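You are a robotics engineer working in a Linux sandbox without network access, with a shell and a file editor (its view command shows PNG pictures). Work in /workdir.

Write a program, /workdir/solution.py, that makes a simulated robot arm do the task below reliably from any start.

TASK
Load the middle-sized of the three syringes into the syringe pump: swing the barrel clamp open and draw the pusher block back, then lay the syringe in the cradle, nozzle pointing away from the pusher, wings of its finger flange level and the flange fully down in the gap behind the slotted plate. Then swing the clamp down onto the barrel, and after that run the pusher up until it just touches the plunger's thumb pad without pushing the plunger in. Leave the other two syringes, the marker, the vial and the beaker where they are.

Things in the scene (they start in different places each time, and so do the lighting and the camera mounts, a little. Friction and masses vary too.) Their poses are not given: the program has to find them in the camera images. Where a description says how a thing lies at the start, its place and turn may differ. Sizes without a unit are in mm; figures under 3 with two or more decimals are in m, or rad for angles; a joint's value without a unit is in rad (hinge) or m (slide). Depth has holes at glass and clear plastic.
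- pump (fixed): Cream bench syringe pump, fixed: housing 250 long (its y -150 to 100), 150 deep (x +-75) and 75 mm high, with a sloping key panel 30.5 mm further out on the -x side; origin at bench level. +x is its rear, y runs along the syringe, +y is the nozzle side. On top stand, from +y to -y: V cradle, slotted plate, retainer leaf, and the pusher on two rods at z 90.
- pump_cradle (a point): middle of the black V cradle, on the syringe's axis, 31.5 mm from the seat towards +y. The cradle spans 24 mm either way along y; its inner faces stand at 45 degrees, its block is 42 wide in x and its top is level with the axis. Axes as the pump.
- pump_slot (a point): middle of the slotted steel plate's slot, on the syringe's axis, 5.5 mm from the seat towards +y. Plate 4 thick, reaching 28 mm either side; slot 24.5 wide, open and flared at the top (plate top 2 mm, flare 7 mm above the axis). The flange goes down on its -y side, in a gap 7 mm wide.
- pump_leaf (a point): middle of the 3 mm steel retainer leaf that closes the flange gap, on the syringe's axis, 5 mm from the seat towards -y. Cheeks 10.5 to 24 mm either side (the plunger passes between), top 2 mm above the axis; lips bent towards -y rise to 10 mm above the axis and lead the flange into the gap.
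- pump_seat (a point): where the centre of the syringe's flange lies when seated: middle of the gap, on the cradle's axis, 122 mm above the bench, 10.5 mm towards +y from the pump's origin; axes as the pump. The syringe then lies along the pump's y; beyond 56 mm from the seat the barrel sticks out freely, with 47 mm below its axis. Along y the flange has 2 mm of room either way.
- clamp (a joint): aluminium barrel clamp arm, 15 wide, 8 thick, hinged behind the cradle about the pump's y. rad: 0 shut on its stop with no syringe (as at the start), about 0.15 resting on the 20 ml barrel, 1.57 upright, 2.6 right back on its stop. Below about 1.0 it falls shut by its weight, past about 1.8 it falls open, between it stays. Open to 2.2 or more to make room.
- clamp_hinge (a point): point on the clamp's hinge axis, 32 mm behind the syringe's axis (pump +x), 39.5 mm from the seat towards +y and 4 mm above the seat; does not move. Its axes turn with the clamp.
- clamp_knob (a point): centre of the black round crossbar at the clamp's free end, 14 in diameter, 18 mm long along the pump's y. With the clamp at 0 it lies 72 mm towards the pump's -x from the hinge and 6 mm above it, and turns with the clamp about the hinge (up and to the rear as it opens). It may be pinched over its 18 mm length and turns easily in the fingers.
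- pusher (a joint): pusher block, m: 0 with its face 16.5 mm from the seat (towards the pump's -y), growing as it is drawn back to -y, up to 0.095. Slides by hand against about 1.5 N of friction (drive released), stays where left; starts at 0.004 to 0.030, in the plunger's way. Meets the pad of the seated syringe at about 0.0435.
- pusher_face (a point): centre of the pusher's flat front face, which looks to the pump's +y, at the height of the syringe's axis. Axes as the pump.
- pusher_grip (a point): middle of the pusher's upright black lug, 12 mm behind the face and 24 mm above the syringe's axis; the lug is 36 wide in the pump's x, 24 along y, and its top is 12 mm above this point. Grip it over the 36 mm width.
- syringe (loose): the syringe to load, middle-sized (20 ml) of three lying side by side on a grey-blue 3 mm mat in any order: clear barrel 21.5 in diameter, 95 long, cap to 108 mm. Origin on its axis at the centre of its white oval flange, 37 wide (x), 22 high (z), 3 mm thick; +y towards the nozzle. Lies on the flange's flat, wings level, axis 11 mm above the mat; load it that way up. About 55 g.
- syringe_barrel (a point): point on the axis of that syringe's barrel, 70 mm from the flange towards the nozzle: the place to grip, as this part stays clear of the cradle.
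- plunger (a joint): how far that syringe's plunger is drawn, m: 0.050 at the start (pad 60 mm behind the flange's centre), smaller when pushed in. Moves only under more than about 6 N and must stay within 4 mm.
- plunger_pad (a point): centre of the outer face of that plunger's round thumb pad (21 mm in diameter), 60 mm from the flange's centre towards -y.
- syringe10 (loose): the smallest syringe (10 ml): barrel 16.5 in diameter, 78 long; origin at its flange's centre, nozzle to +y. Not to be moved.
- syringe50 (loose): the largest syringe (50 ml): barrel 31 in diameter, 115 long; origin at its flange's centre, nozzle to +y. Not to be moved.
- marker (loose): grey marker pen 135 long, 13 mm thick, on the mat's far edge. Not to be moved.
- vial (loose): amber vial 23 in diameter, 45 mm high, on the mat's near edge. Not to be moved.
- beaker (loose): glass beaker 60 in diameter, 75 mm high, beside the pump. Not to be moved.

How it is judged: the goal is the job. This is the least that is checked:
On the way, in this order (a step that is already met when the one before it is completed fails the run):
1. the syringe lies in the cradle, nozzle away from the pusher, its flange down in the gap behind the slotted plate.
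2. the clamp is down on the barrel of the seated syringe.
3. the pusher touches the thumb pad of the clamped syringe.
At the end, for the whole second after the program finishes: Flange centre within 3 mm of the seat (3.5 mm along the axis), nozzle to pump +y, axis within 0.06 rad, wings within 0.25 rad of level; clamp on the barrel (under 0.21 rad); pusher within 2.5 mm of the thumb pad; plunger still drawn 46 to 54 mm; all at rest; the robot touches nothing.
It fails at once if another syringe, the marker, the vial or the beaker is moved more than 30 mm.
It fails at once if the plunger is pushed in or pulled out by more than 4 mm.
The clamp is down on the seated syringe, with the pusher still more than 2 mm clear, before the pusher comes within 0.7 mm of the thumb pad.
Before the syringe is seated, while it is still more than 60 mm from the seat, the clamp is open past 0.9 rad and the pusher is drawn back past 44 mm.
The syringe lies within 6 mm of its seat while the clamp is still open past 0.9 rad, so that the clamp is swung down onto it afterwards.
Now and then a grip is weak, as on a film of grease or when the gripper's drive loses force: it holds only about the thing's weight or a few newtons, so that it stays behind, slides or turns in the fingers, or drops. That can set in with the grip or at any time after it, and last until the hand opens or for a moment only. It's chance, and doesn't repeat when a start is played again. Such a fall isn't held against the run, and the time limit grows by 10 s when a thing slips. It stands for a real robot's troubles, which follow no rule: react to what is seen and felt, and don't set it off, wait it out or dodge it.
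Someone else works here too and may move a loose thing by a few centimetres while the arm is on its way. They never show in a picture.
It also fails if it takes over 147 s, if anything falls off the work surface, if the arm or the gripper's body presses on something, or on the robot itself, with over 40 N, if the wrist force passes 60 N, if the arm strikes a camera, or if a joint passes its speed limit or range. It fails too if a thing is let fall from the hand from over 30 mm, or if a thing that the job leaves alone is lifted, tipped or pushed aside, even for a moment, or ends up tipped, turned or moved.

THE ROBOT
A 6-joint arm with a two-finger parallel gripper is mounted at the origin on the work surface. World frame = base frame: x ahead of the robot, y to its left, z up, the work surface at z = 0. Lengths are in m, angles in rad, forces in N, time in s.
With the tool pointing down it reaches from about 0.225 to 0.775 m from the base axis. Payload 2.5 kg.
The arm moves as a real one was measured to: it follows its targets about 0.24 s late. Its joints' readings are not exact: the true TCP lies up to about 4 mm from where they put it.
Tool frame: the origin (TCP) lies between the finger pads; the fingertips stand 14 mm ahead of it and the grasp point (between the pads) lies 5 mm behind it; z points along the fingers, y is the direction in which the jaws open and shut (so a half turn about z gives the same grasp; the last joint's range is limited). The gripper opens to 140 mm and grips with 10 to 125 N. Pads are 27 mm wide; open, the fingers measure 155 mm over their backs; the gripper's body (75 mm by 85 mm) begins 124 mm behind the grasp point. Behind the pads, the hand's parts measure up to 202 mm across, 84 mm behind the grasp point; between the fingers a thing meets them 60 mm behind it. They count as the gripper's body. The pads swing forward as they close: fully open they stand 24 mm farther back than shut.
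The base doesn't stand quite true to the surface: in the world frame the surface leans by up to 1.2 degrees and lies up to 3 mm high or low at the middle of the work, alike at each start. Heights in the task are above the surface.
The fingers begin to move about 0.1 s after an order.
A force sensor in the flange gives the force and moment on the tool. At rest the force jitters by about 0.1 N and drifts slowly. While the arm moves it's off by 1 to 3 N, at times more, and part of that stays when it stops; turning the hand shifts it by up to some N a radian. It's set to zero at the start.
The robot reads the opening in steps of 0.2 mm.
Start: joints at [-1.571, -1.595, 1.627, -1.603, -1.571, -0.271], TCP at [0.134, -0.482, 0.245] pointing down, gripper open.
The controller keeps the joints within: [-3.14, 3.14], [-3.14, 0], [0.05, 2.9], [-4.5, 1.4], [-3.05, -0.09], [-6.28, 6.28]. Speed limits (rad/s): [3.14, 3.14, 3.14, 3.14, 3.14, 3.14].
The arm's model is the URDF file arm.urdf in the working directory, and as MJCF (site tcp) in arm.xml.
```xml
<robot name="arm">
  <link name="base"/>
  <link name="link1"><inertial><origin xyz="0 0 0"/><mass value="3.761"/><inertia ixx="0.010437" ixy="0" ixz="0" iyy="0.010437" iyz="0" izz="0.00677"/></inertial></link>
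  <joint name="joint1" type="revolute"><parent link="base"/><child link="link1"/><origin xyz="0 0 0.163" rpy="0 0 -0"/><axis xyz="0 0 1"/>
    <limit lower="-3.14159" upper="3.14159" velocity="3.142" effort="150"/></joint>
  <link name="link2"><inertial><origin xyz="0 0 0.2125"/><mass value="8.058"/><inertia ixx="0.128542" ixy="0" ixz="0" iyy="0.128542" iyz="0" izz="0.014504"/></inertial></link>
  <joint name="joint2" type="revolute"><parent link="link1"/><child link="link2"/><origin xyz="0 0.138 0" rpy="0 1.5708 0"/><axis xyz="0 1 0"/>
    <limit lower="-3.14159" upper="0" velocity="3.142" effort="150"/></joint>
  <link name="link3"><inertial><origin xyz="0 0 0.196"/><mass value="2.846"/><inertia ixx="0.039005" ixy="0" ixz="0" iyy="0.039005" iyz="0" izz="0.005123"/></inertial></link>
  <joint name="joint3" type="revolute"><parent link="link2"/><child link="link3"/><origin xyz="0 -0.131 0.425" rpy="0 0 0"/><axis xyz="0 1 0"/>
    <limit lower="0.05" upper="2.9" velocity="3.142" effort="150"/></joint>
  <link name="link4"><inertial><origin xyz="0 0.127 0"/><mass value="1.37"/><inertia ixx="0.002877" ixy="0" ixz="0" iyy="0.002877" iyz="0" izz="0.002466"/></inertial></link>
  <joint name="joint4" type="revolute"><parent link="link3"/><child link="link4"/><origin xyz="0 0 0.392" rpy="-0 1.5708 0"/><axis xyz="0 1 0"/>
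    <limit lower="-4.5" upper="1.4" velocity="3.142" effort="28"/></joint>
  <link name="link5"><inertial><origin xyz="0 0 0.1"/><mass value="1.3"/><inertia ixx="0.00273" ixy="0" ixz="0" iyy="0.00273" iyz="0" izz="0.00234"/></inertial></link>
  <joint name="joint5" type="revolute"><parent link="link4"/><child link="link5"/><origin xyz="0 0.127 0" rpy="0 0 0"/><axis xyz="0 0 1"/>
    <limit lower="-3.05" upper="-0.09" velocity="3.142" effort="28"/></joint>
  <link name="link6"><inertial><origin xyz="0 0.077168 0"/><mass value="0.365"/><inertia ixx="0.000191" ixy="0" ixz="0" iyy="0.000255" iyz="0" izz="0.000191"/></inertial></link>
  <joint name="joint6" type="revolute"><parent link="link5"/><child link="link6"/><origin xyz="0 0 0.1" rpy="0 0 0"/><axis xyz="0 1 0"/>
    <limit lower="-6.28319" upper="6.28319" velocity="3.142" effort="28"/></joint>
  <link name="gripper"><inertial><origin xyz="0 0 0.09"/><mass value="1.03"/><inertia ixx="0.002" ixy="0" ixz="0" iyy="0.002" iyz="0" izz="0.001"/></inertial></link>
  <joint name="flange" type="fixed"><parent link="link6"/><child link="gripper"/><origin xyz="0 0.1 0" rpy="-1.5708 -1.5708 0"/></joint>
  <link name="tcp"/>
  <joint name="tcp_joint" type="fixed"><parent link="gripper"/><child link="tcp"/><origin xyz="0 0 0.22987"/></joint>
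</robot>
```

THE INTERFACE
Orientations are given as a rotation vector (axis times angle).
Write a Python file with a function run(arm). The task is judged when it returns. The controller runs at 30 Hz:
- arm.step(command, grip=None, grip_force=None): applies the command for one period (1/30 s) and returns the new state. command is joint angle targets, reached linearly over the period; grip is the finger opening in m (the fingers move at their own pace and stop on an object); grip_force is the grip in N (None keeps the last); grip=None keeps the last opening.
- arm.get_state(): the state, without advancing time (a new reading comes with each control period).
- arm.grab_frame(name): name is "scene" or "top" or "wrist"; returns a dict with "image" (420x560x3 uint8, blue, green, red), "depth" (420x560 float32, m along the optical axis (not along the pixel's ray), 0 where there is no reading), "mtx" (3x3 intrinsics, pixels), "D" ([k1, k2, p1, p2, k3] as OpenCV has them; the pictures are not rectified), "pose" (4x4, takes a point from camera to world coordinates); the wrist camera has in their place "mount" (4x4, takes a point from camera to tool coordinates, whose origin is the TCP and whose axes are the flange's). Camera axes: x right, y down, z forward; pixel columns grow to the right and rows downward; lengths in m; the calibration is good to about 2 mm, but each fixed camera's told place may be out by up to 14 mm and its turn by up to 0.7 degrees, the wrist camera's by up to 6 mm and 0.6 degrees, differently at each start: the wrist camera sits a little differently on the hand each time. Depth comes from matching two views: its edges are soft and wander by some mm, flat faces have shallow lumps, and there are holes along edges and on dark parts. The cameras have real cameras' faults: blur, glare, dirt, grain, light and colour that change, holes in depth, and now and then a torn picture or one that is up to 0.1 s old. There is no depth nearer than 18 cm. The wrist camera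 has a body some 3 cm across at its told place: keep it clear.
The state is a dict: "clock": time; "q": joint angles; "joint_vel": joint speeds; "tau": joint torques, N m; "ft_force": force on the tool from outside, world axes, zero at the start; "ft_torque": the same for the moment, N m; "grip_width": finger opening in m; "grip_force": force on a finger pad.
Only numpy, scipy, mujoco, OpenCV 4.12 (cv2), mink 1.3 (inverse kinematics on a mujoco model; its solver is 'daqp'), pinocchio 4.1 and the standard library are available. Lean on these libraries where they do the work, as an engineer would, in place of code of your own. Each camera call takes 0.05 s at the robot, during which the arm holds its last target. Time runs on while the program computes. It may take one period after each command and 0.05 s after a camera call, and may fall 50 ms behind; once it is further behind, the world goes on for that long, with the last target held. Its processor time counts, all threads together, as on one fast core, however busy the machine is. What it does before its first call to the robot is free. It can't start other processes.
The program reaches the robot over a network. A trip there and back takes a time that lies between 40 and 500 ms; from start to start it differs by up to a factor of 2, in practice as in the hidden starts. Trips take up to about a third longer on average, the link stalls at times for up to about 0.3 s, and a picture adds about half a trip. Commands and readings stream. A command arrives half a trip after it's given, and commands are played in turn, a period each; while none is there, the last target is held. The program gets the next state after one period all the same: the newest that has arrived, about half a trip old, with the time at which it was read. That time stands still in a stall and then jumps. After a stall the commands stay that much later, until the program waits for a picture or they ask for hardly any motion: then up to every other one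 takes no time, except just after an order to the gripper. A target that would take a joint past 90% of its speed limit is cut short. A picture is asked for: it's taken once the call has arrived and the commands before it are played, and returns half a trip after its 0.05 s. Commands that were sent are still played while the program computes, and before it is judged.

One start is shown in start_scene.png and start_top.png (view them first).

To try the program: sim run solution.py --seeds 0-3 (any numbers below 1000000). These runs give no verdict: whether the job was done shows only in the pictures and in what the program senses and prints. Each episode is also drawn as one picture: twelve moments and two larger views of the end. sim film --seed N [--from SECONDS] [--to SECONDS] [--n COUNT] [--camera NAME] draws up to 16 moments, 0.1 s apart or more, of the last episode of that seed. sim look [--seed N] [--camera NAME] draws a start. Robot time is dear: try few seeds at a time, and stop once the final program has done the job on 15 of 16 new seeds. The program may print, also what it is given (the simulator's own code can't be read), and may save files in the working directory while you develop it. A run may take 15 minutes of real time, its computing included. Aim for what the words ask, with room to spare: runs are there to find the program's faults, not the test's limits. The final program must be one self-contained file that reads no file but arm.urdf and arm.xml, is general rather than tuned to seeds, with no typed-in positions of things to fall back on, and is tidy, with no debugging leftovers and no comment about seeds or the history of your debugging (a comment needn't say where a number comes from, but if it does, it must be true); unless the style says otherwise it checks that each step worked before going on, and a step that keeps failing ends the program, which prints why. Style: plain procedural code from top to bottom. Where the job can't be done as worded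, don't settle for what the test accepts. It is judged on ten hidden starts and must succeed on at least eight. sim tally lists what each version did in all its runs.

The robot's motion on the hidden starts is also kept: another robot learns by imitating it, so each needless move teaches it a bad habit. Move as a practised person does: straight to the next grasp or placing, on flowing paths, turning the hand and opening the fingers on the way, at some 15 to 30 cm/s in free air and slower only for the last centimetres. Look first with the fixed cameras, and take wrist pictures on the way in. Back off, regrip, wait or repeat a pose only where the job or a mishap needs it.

View /workdir/start_scene.png

View /workdir/start_top.png

```bash
cd /workdir; ls -la; cat arm.xml; sim --help; sim run --help; sim film --help; sim look --help; nproc; python3 -V
```

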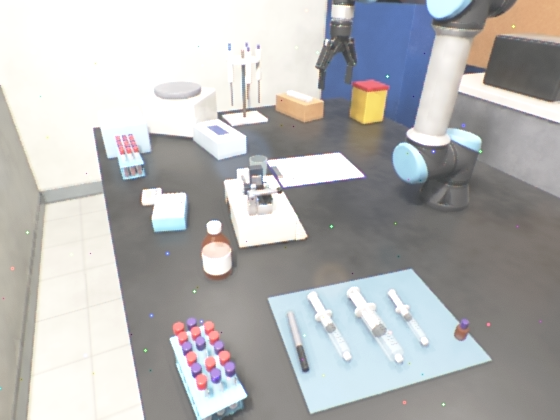

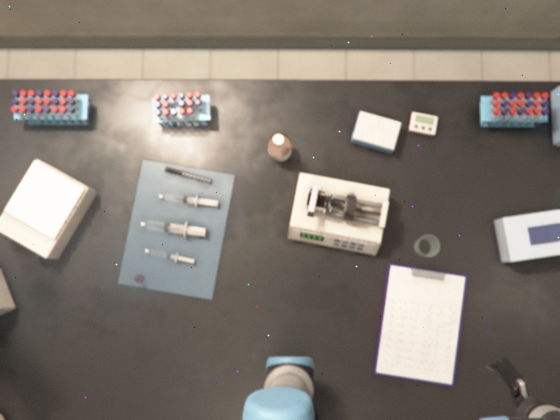

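```text
total 548
drwxr-xr-x  3 agent agent   4096 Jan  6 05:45 .
drwxr-xr-x 23 root  root    4096 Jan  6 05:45 ..
-rw-r--r--  1 agent agent   2854 Jan  1  1970 arm.urdf
-rw-r--r--  1 agent agent   1910 Jan  1  1970 arm.xml
drwxr-xr-x  2 agent agent   4096 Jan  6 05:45 pics
-rw-r--r--  1 agent agent 247198 Jan  1  1970 start_scene.png
-rw-r--r--  1 agent agent 290039 Jan  1  1970 start_top.png
<mujoco model="arm">
  <compiler angle="radian" eulerseq="XYZ"/>
  <worldbody>
    <body name="link1" pos="0 0 0.163" euler="0 0 -0">
      <joint name="joint1" axis="0 0 1" range="-3.14159 3.14159" armature="2.92"/>
      <inertial pos="0 0 0" mass="3.761" fullinertia="0.010437 0.010437 0.00677 0 0 0"/>
      <body name="link2" pos="0 0.138 0" euler="0 1.5708 0">
        <joint name="joint2" axis="0 1 0" range="-3.14159 0" armature="2.93"/>
        <inertial pos="0 0 0.2125" mass="8.058" fullinertia="0.128542 0.128542 0.014504 0 0 0"/>
        <body name="link3" pos="0 -0.131 0.425" euler="0 0 0">
          <joint name="joint3" axis="0 1 0" range="0.05 2.9" armature="2.59"/>
          <inertial pos="0 0 0.196" mass="2.846" fullinertia="0.039005 0.039005 0.005123 0 0 0"/>
          <body name="link4" pos="0 0 0.392" euler="-0 1.5708 0">
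            <joint name="joint4" axis="0 1 0" range="-4.5 1.4" armature="0.304"/>
            <inertial pos="0 0.127 0" mass="1.37" fullinertia="0.002877 0.002877 0.002466 0 0 0"/>
            <body name="link5" pos="0 0.127 0" euler="0 0 0">
              <joint name="joint5" axis="0 0 1" range="-3.05 -0.09" armature="0.299"/>
              <inertial pos="0 0 0.1" mass="1.3" fullinertia="0.00273 0.00273 0.00234 0 0 0"/>
              <body name="link6" pos="0 0 0.1" euler="0 0 0">
                <joint name="joint6" axis="0 1 0" range="-6.28319 6.28319" armature="0.292"/>
                <inertial pos="0 0.077168 0" mass="0.365" fullinertia="0.000191 0.000255 0.000191 0 0 0"/>
                <body name="gripper" pos="0 0.1 0" euler="-1.5708 -1.5708 0">
                  <inertial pos="0 0 0.090" mass="1.03" diaginertia="0.002 0.002 0.001"/>
                  <site name="tcp" pos="0 0 0.22987"/>
                </body>
              </body>
            </body>
          </body>
        </body>
      </body>
    </body>
  </worldbody>
</mujoco>usage: sim [-h] {run,look,film,tally} ...

positional arguments:
  {run,look,film,tally}

options:
  -h, --help            show this help message and exit
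usage: sim run [-h] [--seeds SEEDS] [--film] program

positional arguments:
  program

options:
  -h, --help     show this help message and exit
  --seeds SEEDS
  --film
usage: sim film [-h] [--seed SEED] [--from START] [--to STOP] [--n N]
                [--camera CAMERA]

options:
  -h, --help       show this help message and exit
  --seed SEED
  --from START
  --to STOP
  --n N
  --camera CAMERA
usage: sim look [-h] [--seed SEED] [--camera CAMERA]

options:
  -h, --help       show this help message and exit
  --seed SEED
  --camera CAMERA
4
Python 3.13.15
```

```bash
cd /workdir; for s in 1 2 3 4; do sim look --seed $s; done; sim look --seed 1 --camera wrist; ls pics; python3 -c "import matplotlib; print('mpl')"
```

```text
picture: /workdir/pics/look_1.png
picture: /workdir/pics/look_2.png
picture: /workdir/pics/look_3.png
picture: /workdir/pics/look_4.png
picture: /workdir/pics/look_5.png
look_1.png
look_2.png
look_3.png
look_4.png
look_5.png
Traceback (most recent call last):
  File "<string>", line 1, in <module>
    import matplotlib; print('mpl')
    ^^^^^^^^^^^^^^^^^
ModuleNotFoundError: No module named 'matplotlib'
```

```bash
cd /workdir; python3 -c "
import cv2,numpy as np
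ims=[cv2.imread(f'pics/look_{i}.png') for i in range(1,6)]
print([i.shape for i in ims])
cv2.imwrite('/tmp/a.png',np.vstack([np.hstack(ims[:2]),np.hstack(ims[2:4])]))
"
```

View /tmp/a.png

View /workdir/pics/look_5.png

```text
[(420, 560, 3), (420, 560, 3), (420, 560, 3), (420, 560, 3), (420, 560, 3)]
```

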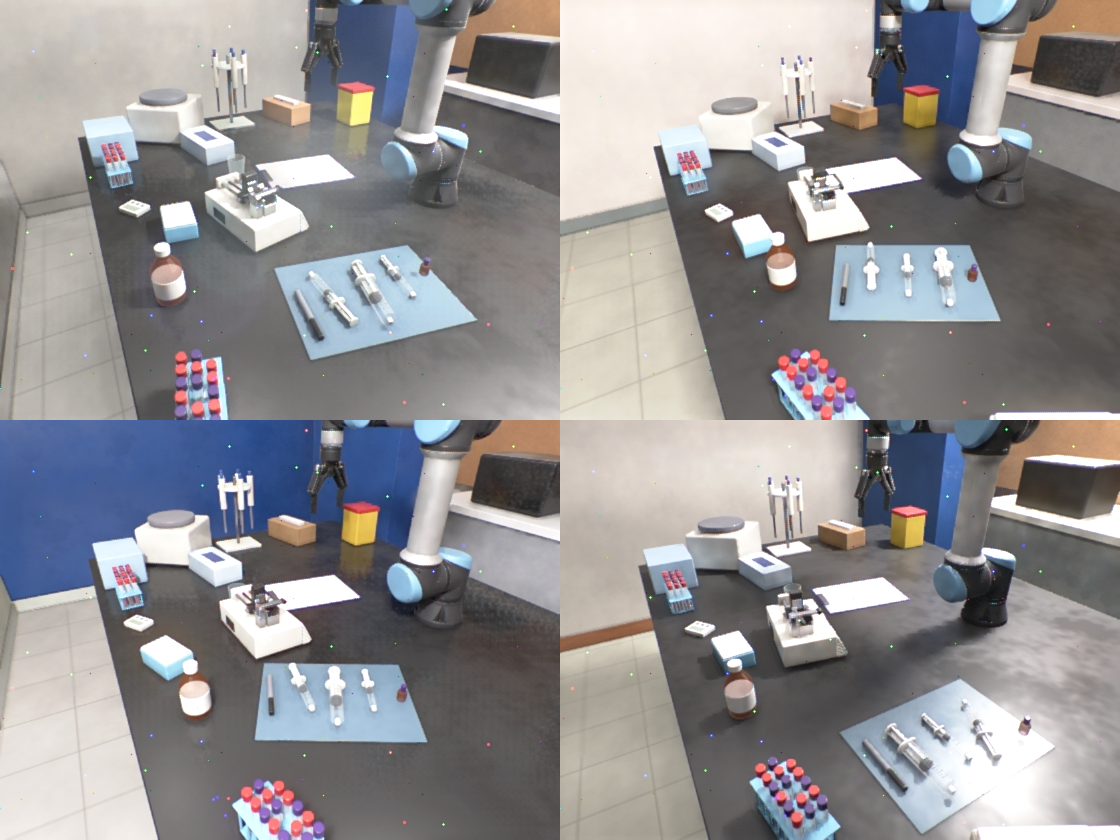

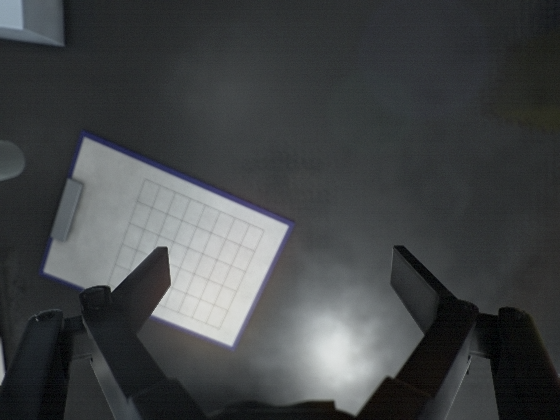

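```bash
cd /workdir; mkdir -p data dev; cat > dev/cap0.py <<'E'
import pickle, numpy as np, os, time
def run(arm):
    s=arm.get_state()
    print(s)
    out={'s':s}
    for n in ('top','scene','wrist','top'):
        f=arm.grab_frame(n); out.setdefault(n,[]).append(f)
        print(n,arm.get_state()['clock'])
    for n in ('top','scene','wrist'):
        f=out[n][0]; print(n,{k:np.round(v,4).tolist() for k,v in f.items() if k not in('image','depth')})
    i=0
    while os.path.exists(f'/workdir/data/c0_{i}.pkl'): i+=1
    pickle.dump(out,open(f'/workdir/data/c0_{i}.pkl','wb')); print(i)
E
sim run dev/cap0.py --seeds 0-1; ls data
```

```text
seed 0: ran (3.34 s)
  peaks (forces smoothed over 0.04 s; joint_speed as a share of its limit): {'wrist_N': 0.03, 'joint_speed': 0.0}
  printed:
    {'clock': 0.0, 'q': array([-1.571304, -1.5945  ,  1.627212, -1.6035  , -1.5708  , -0.271308]), 'joint_vel': array([ 0.00085293, -0.00069621, -0.00258126, -0.00110184, -0.00255137,
            0.00031781]), 'tau': array([ 2.38278317e-02, -2.22700879e+01, -2.37455948e+01, -2.68247415e+00,
            1.53087382e-02,  4.93109872e-03]), 'ft_force': array([0., 0., 0.]), 'ft_torque': array([-2.98052229e-05, -4.19369008e-04,  2.53680674e-04]), 'grip_force': 0.0, 'grip_width': 0.140058}
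    top 0.3417
    scene 0.9167
    wrist 1.3833
    top 1.8583
    top {'mtx': [[528.0333, 0.0, 295.25], [0.0, 528.0333, 222.6833], [0.0, 0.0, 1.0]], 'D': [-0.0103, 0.0, 0.0, 0.0, 0.0], 'pose': [[-0.0131, -0.9943, 0.1062, 0.4156], [-0.9998, 0.0142, 0.0102, -0.0409], [-0.0116, -0.106, -0.9943, 1.4857], [0.0, 0.0, 0.0, 1.0]]}
    scene {'mtx': [[381.2375, 0.0, 283.7525], [0.0, 380.765, 210.5938], [0.0, 0.0, 1.0]], 'D': [-0.0547, 0.0589, -0.0007, 0.0007, -0.0194], 'pose': [[-0.8864, 0.2272, -0.4033, 0.9388], [0.4621, 0.4866, -0.7414, 0.7207], [0.0278, -0.8436, -0.5363, 0.6316], [0.0, 0.0, 0.0, 1.0]]}
    wrist {'mtx': [[340.2, 0.0, 280.3312], [0.0, 339.885, 211.2325], [0.0, 0.0, 1.0]], 'D': [-0.0533, 0.0614, -0.0001, 0.0003, -0.0201], 'mount': [[0.0001, -0.9677, -0.2522, 0.0851], [1.0, 0.0001, -0.0002, -0.0051], [0.0002, -0.2522, 0.9677, -0.21], [0.0, 0.0, 0.0, 1.0]]}
    1
seed 1: ran (3.64 s)
  peaks (forces smoothed over 0.04 s; joint_speed as a share of its limit): {'wrist_N': 0.03, 'joint_speed': 0.0}
  printed:
    {'clock': 0.0, 'q': array([-1.571304, -1.5945  ,  1.6272  , -1.6035  , -1.5708  , -0.271296]), 'joint_vel': array([-0.00075452,  0.00043693, -0.00223842, -0.00023115,  0.00192166,
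            0.00234604]), 'tau': array([ 2.64740339e-02, -2.22860895e+01, -2.37395552e+01, -2.68066196e+00,
            2.87931956e-02,  1.14135703e-02]), 'ft_force': array([0., 0., 0.]), 'ft_torque': array([0.00486073, 0.0032403 , 0.00183157]), 'grip_force': 0.0, 'grip_width': 0.140058}
    top 0.3833
    scene 1.0333
    wrist 1.55
    top 2.15
    top {'mtx': [[528.0333, 0.0, 295.25], [0.0, 528.0333, 222.6833], [0.0, 0.0, 1.0]], 'D': [-0.0103, 0.0, 0.0, 0.0, 0.0], 'pose': [[-0.0202, -0.9933, 0.1134, 0.3874], [-0.9996, 0.0224, 0.0179, -0.0278], [-0.0203, -0.113, -0.9934, 1.5015], [0.0, 0.0, 0.0, 1.0]]}
    scene {'mtx': [[381.2375, 0.0, 283.7525], [0.0, 380.765, 210.5938], [0.0, 0.0, 1.0]], 'D': [-0.0547, 0.0589, -0.0007, 0.0007, -0.0194], 'pose': [[-0.8794, 0.2332, -0.415, 0.9451], [0.4756, 0.4684, -0.7446, 0.6999], [0.0207, -0.8522, -0.5229, 0.5868], [0.0, 0.0, 0.0, 1.0]]}
    wrist {'mtx': [[340.2, 0.0, 280.3312], [0.0, 339.885, 211.2325], [0.0, 0.0, 1.0]], 'D': [-0.0533, 0.0614, -0.0001, 0.0003, -0.0201], 'mount': [[0.0001, -0.9677, -0.2522, 0.0851], [1.0, 0.0001, -0.0002, -0.0051], [0.0002, -0.2522, 0.9677, -0.21], [0.0, 0.0, 0.0, 1.0]]}
    0
2 run
c0_0.pkl
c0_1.pkl
```

```bash
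cd /workdir; cat > dev/util.py <<'E'
import pickle, numpy as np, cv2
def cloud(f,T):
    h,w=f['depth'].shape
    uv=np.stack(np.meshgrid(np.arange(w),np.arange(h)),-1).reshape(-1,1,2).astype(np.float32)
    n=cv2.undistortPoints(uv,f['mtx'],np.array(f['D'])).reshape(h,w,2)
    d=f['depth']
    P=np.dstack([n[...,0]*d,n[...,1]*d,d])
    return P@T[:3,:3].T+T[:3,3]
def hcol(z,valid,lo,hi):
    c=cv2.applyColorMap(np.clip((z-lo)/(hi-lo)*255,0,255).astype(np.uint8),cv2.COLORMAP_TURBO); c[~valid]=0; return c
E
python3 -c "
import sys; sys.path.insert(0,'dev')
from util import *
o=pickle.load(open('data/c0_0.pkl','rb'))
rows=[]
for n in ('top','scene'):
    f=o[n][0]; P=cloud(f,f['pose'])
    rows.append(np.hstack([f['image'],hcol(P[...,2],f['depth']>0,-0.03,0.16)]))
f=o['wrist'][0]
rows.append(np.hstack([f['image'],hcol(f['depth'],f['depth']>0,0.15,0.55)]))
cv2.imwrite('/tmp/a.png',np.vstack(rows))
f=o['top'][0]
cv2.imwrite('/tmp/b.png',cv2.resize(f['image'][120:320,90:450],None,fx=4,fy=4,interpolation=cv2.INTER_CUBIC))
"
```

View /tmp/a.png

View /tmp/b.png

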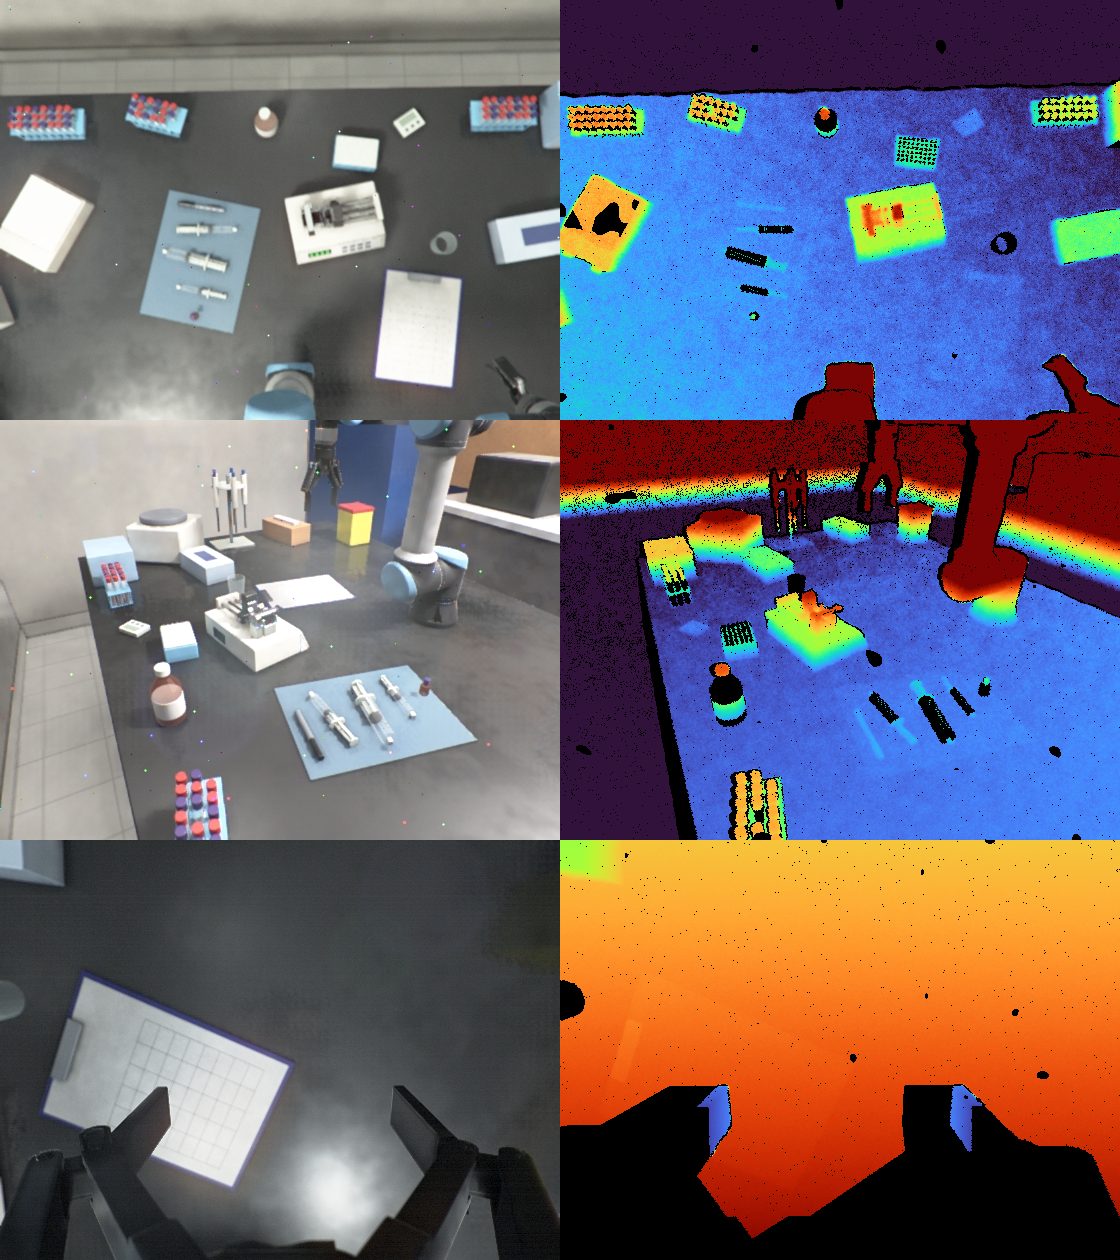

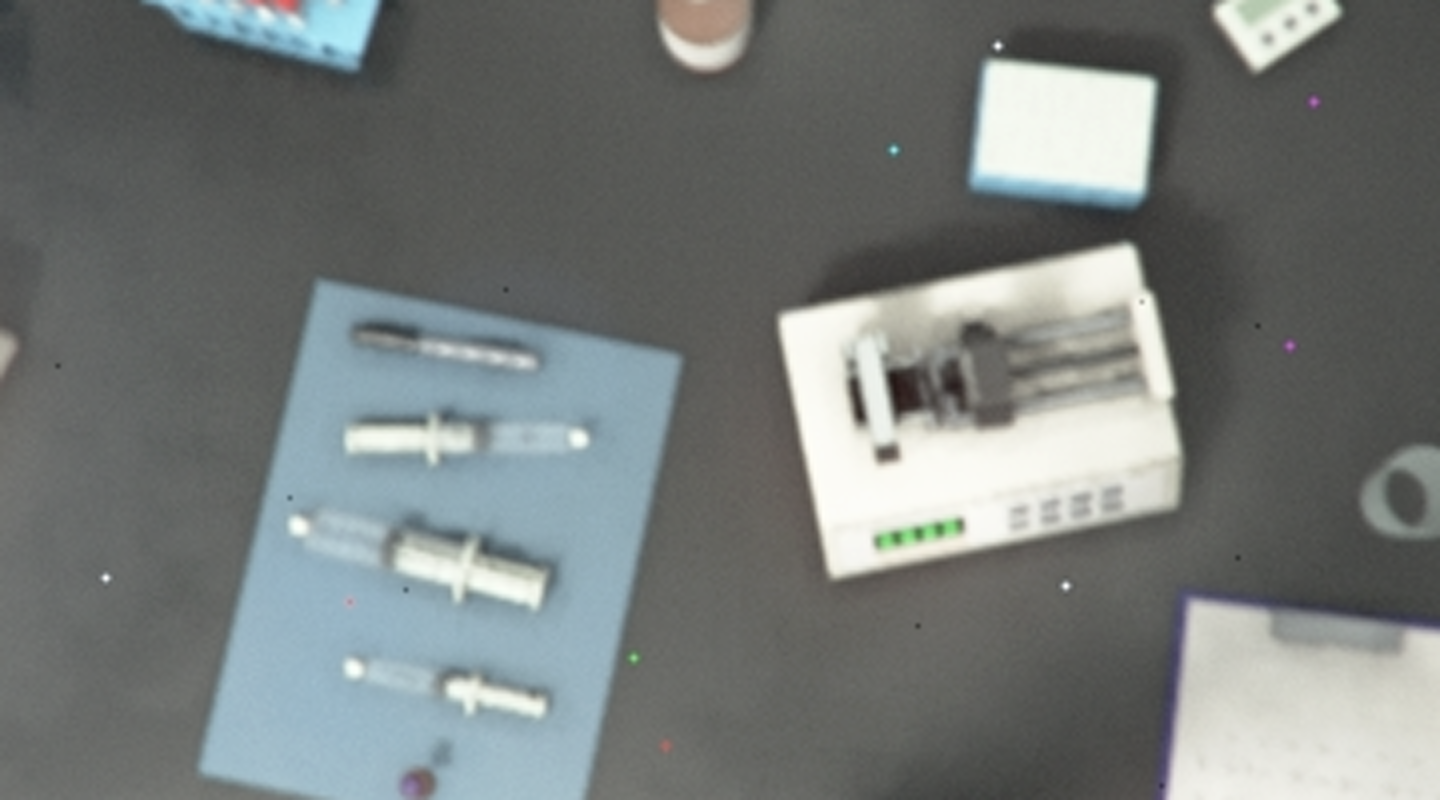

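```bash
cd /workdir; cat > dev/base.py <<'E'
import cv2, mink, mujoco, numpy as np
from scipy.spatial.transform import Rotation
cv2.setNumThreads(1)
DT=1/30
MODEL=mujoco.MjModel.from_xml_path('arm.xml')
CONFIG=mink.Configuration(MODEL)
TASK=mink.FrameTask('tcp','site',position_cost=1.0,orientation_cost=0.3)
def fk(q):
    CONFIG.update(np.array(q)); return CONFIG.get_transform_frame_to_world('tcp','site').as_matrix()
def ik(T,q):
    CONFIG.update(np.array(q)); TASK.set_target(mink.SE3.from_matrix(T))
    for _ in range(20):
        v=mink.solve_ik(CONFIG,[TASK],1.0,'daqp',damping=1e-6,limits=[])
        CONFIG.integrate_inplace(v,1.0)
        if np.abs(v).max()<1e-4: break
    return CONFIG.q.copy()
def pose(R,p):
    T=np.eye(4);T[:3,:3]=R;T[:3,3]=p;return T
def rz(a): return Rotation.from_rotvec([0,0,a]).as_matrix()
DOWN=np.diag([1.,-1,-1])
def cloud(f,T):
    h,w=f['depth'].shape
    uv=np.stack(np.meshgrid(np.arange(w),np.arange(h)),-1).reshape(-1,1,2).astype(np.float32)
    n=cv2.undistortPoints(uv,f['mtx'],np.array(f['D'])).reshape(h,w,2)
    d=f['depth']
    P=np.dstack([n[...,0]*d,n[...,1]*d,d])
    return P@T[:3,:3].T+T[:3,3]
def coarse(f):
    P=cloud(f,f['pose'])[f['depth']>0]
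    P=P[(P[:,0]>0.15)&(P[:,0]<0.85)&(np.abs(P[:,1])<0.6)]
    A=np.c_[P[:,:2],np.ones(len(P))]; c=np.zeros(3)
    for tol in (.04,.015,.008,.006):
        k=np.abs(P[:,2]-A@c)<tol; c=np.linalg.lstsq(A[k],P[k,2],rcond=None)[0]
    h=P[:,2]-A@c
    res=.004
    ij=((P[:,:2]-[.15,-.6])/res).astype(int)
    S=np.zeros((176,301),np.float32);N=S.copy()
    np.add.at(S,(ij[:,0],ij[:,1]),np.clip(h,0,.16));np.add.at(N,(ij[:,0],ij[:,1]),1)
    H=cv2.GaussianBlur(S,(0,0),.8)/(cv2.GaussianBlur(N,(0,0),.8)+1e-6)
    g=np.stack(np.meshgrid(np.arange(-48,49),np.arange(-48,49),indexing='ij'),-1)*res
    best=(1e9,)
    for yaw in np.radians(np.arange(-180,180,3)):
        l=g@rz(yaw)[:2,:2]; x,y=l[...,0],l[...,1]
        t=np.zeros(x.shape,np.float32)
        iny=(y>-.1605)&(y<.0895)
        t[iny&(abs(x)<.075)]=.075
        t[iny&(x<-.075)&(x>-.1055)]=.05
        t[(abs(x)<.025)&(y>-.05)&(y<.055)]=.12
        m=((x>-.12)&(x<.09)&(y>-.175)&(y<.105)).astype(np.float32)
        r=cv2.matchTemplate(cv2.copyMakeBorder(H,48,48,48,48,cv2.BORDER_CONSTANT),t,cv2.TM_SQDIFF,mask=m)
        v,_,loc,_=cv2.minMaxLoc(r)
        if v<best[0]: best=(v,yaw,.15+(loc[1]+.5)*res,-.6+(loc[0]+.5)*res)
    return best,c
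E
cat > dev/cap1.py <<'E'
import sys; sys.path.insert(0,'/workdir/dev')
from base import *
import pickle
LOG=[]
def run(arm):
    s=arm.get_state(); q=s['q'].copy(); out={'frames':[]}
    tag=int(abs(s['joint_vel'][0])*1e8)
    top=arm.grab_frame('top'); out['top']=top; out['scene']=arm.grab_frame('scene')
    out['frames'].append((arm.grab_frame('wrist'),arm.get_state()))
    (v,yaw,x,y),c=coarse(top); print(v,yaw,x,y,c,fk(q).round(3))
    T0=fk(q); cur=[T0[:3,3].copy(),np.arctan2(T0[1,0],T0[0,0])]
    def go(p,a,T,grip=None):
        nonlocal q
        n=int(T*30)
        for i in range(1,n+1):
            u=i/n; u=u**3*(10-15*u+6*u*u)
            q=ik(pose(rz(cur[1]+u*(a-cur[1]))@DOWN,cur[0]+u*(p-cur[0])),q)
            LOG.append((q,arm.step(q,grip)))
        cur[:]=[p,a]
        for i in range(18): LOG.append((q,arm.step(q)))
        f=arm.grab_frame('wrist'); out['frames'].append((f,arm.get_state()))
    S=lambda a,b,h: np.array([x,y,.122])+rz(yaw)@[a,b,h]
    go(S(-.04,.0,.14),yaw,3,.04)
    go(S(-.04,.04,.08),yaw,1,.04)
    go(S(0,-.04,.10),yaw-np.pi/2,1.6,.06)
    go(S(0,.07,.07),yaw-np.pi/2,1.3,.0215)
    go(S(0.06,.04,.10),yaw-np.pi,1.6,.04)
    go(S(0.0,-.07,.09),yaw-1.5*np.pi,1.6,.06)
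    go(np.array([.5,.28,.2]),-np.pi/2,2.5,.05)
    go(np.array([.5,.32,.08]),-np.pi/2,1.2,.0)
    out['log']=LOG; out['coarse']=(yaw,x,y,c)
    pickle.dump(out,open(f'/workdir/data/c1_{tag}.pkl','wb')); print(tag)
E
python3 -c "
import sys; sys.path.insert(0,'dev')
from base import *
import pickle,time
for i in (0,1):
    o=pickle.load(open(f'data/c0_{i}.pkl','rb')); t=time.time(); print(coarse(o['top'][0]),time.time()-t)
print(fk(o['s']['q']))
"
```

```text
((0.9806544780731201, np.float64(0.15707963267948966), 0.568, -0.07799999999999996), array([-0.01491143,  0.02089484,  0.0035231 ])) 0.8437936305999756
((1.1753970384597778, np.float64(-0.20943951023931956), 0.596, -0.14999999999999997), array([-0.01283136,  0.01451136,  0.01512201])) 0.8259928226470947
[[ 2.67506222e-01 -9.63556133e-01 -7.20458707e-06  1.33753404e-01]
 [-9.63556133e-01 -2.67506222e-01  1.46924626e-05 -4.81781701e-01]
 [-1.60842844e-05  3.01169888e-06 -1.00000000e+00  2.45186823e-01]
 [ 0.00000000e+00  0.00000000e+00  0.00000000e+00  1.00000000e+00]]
```

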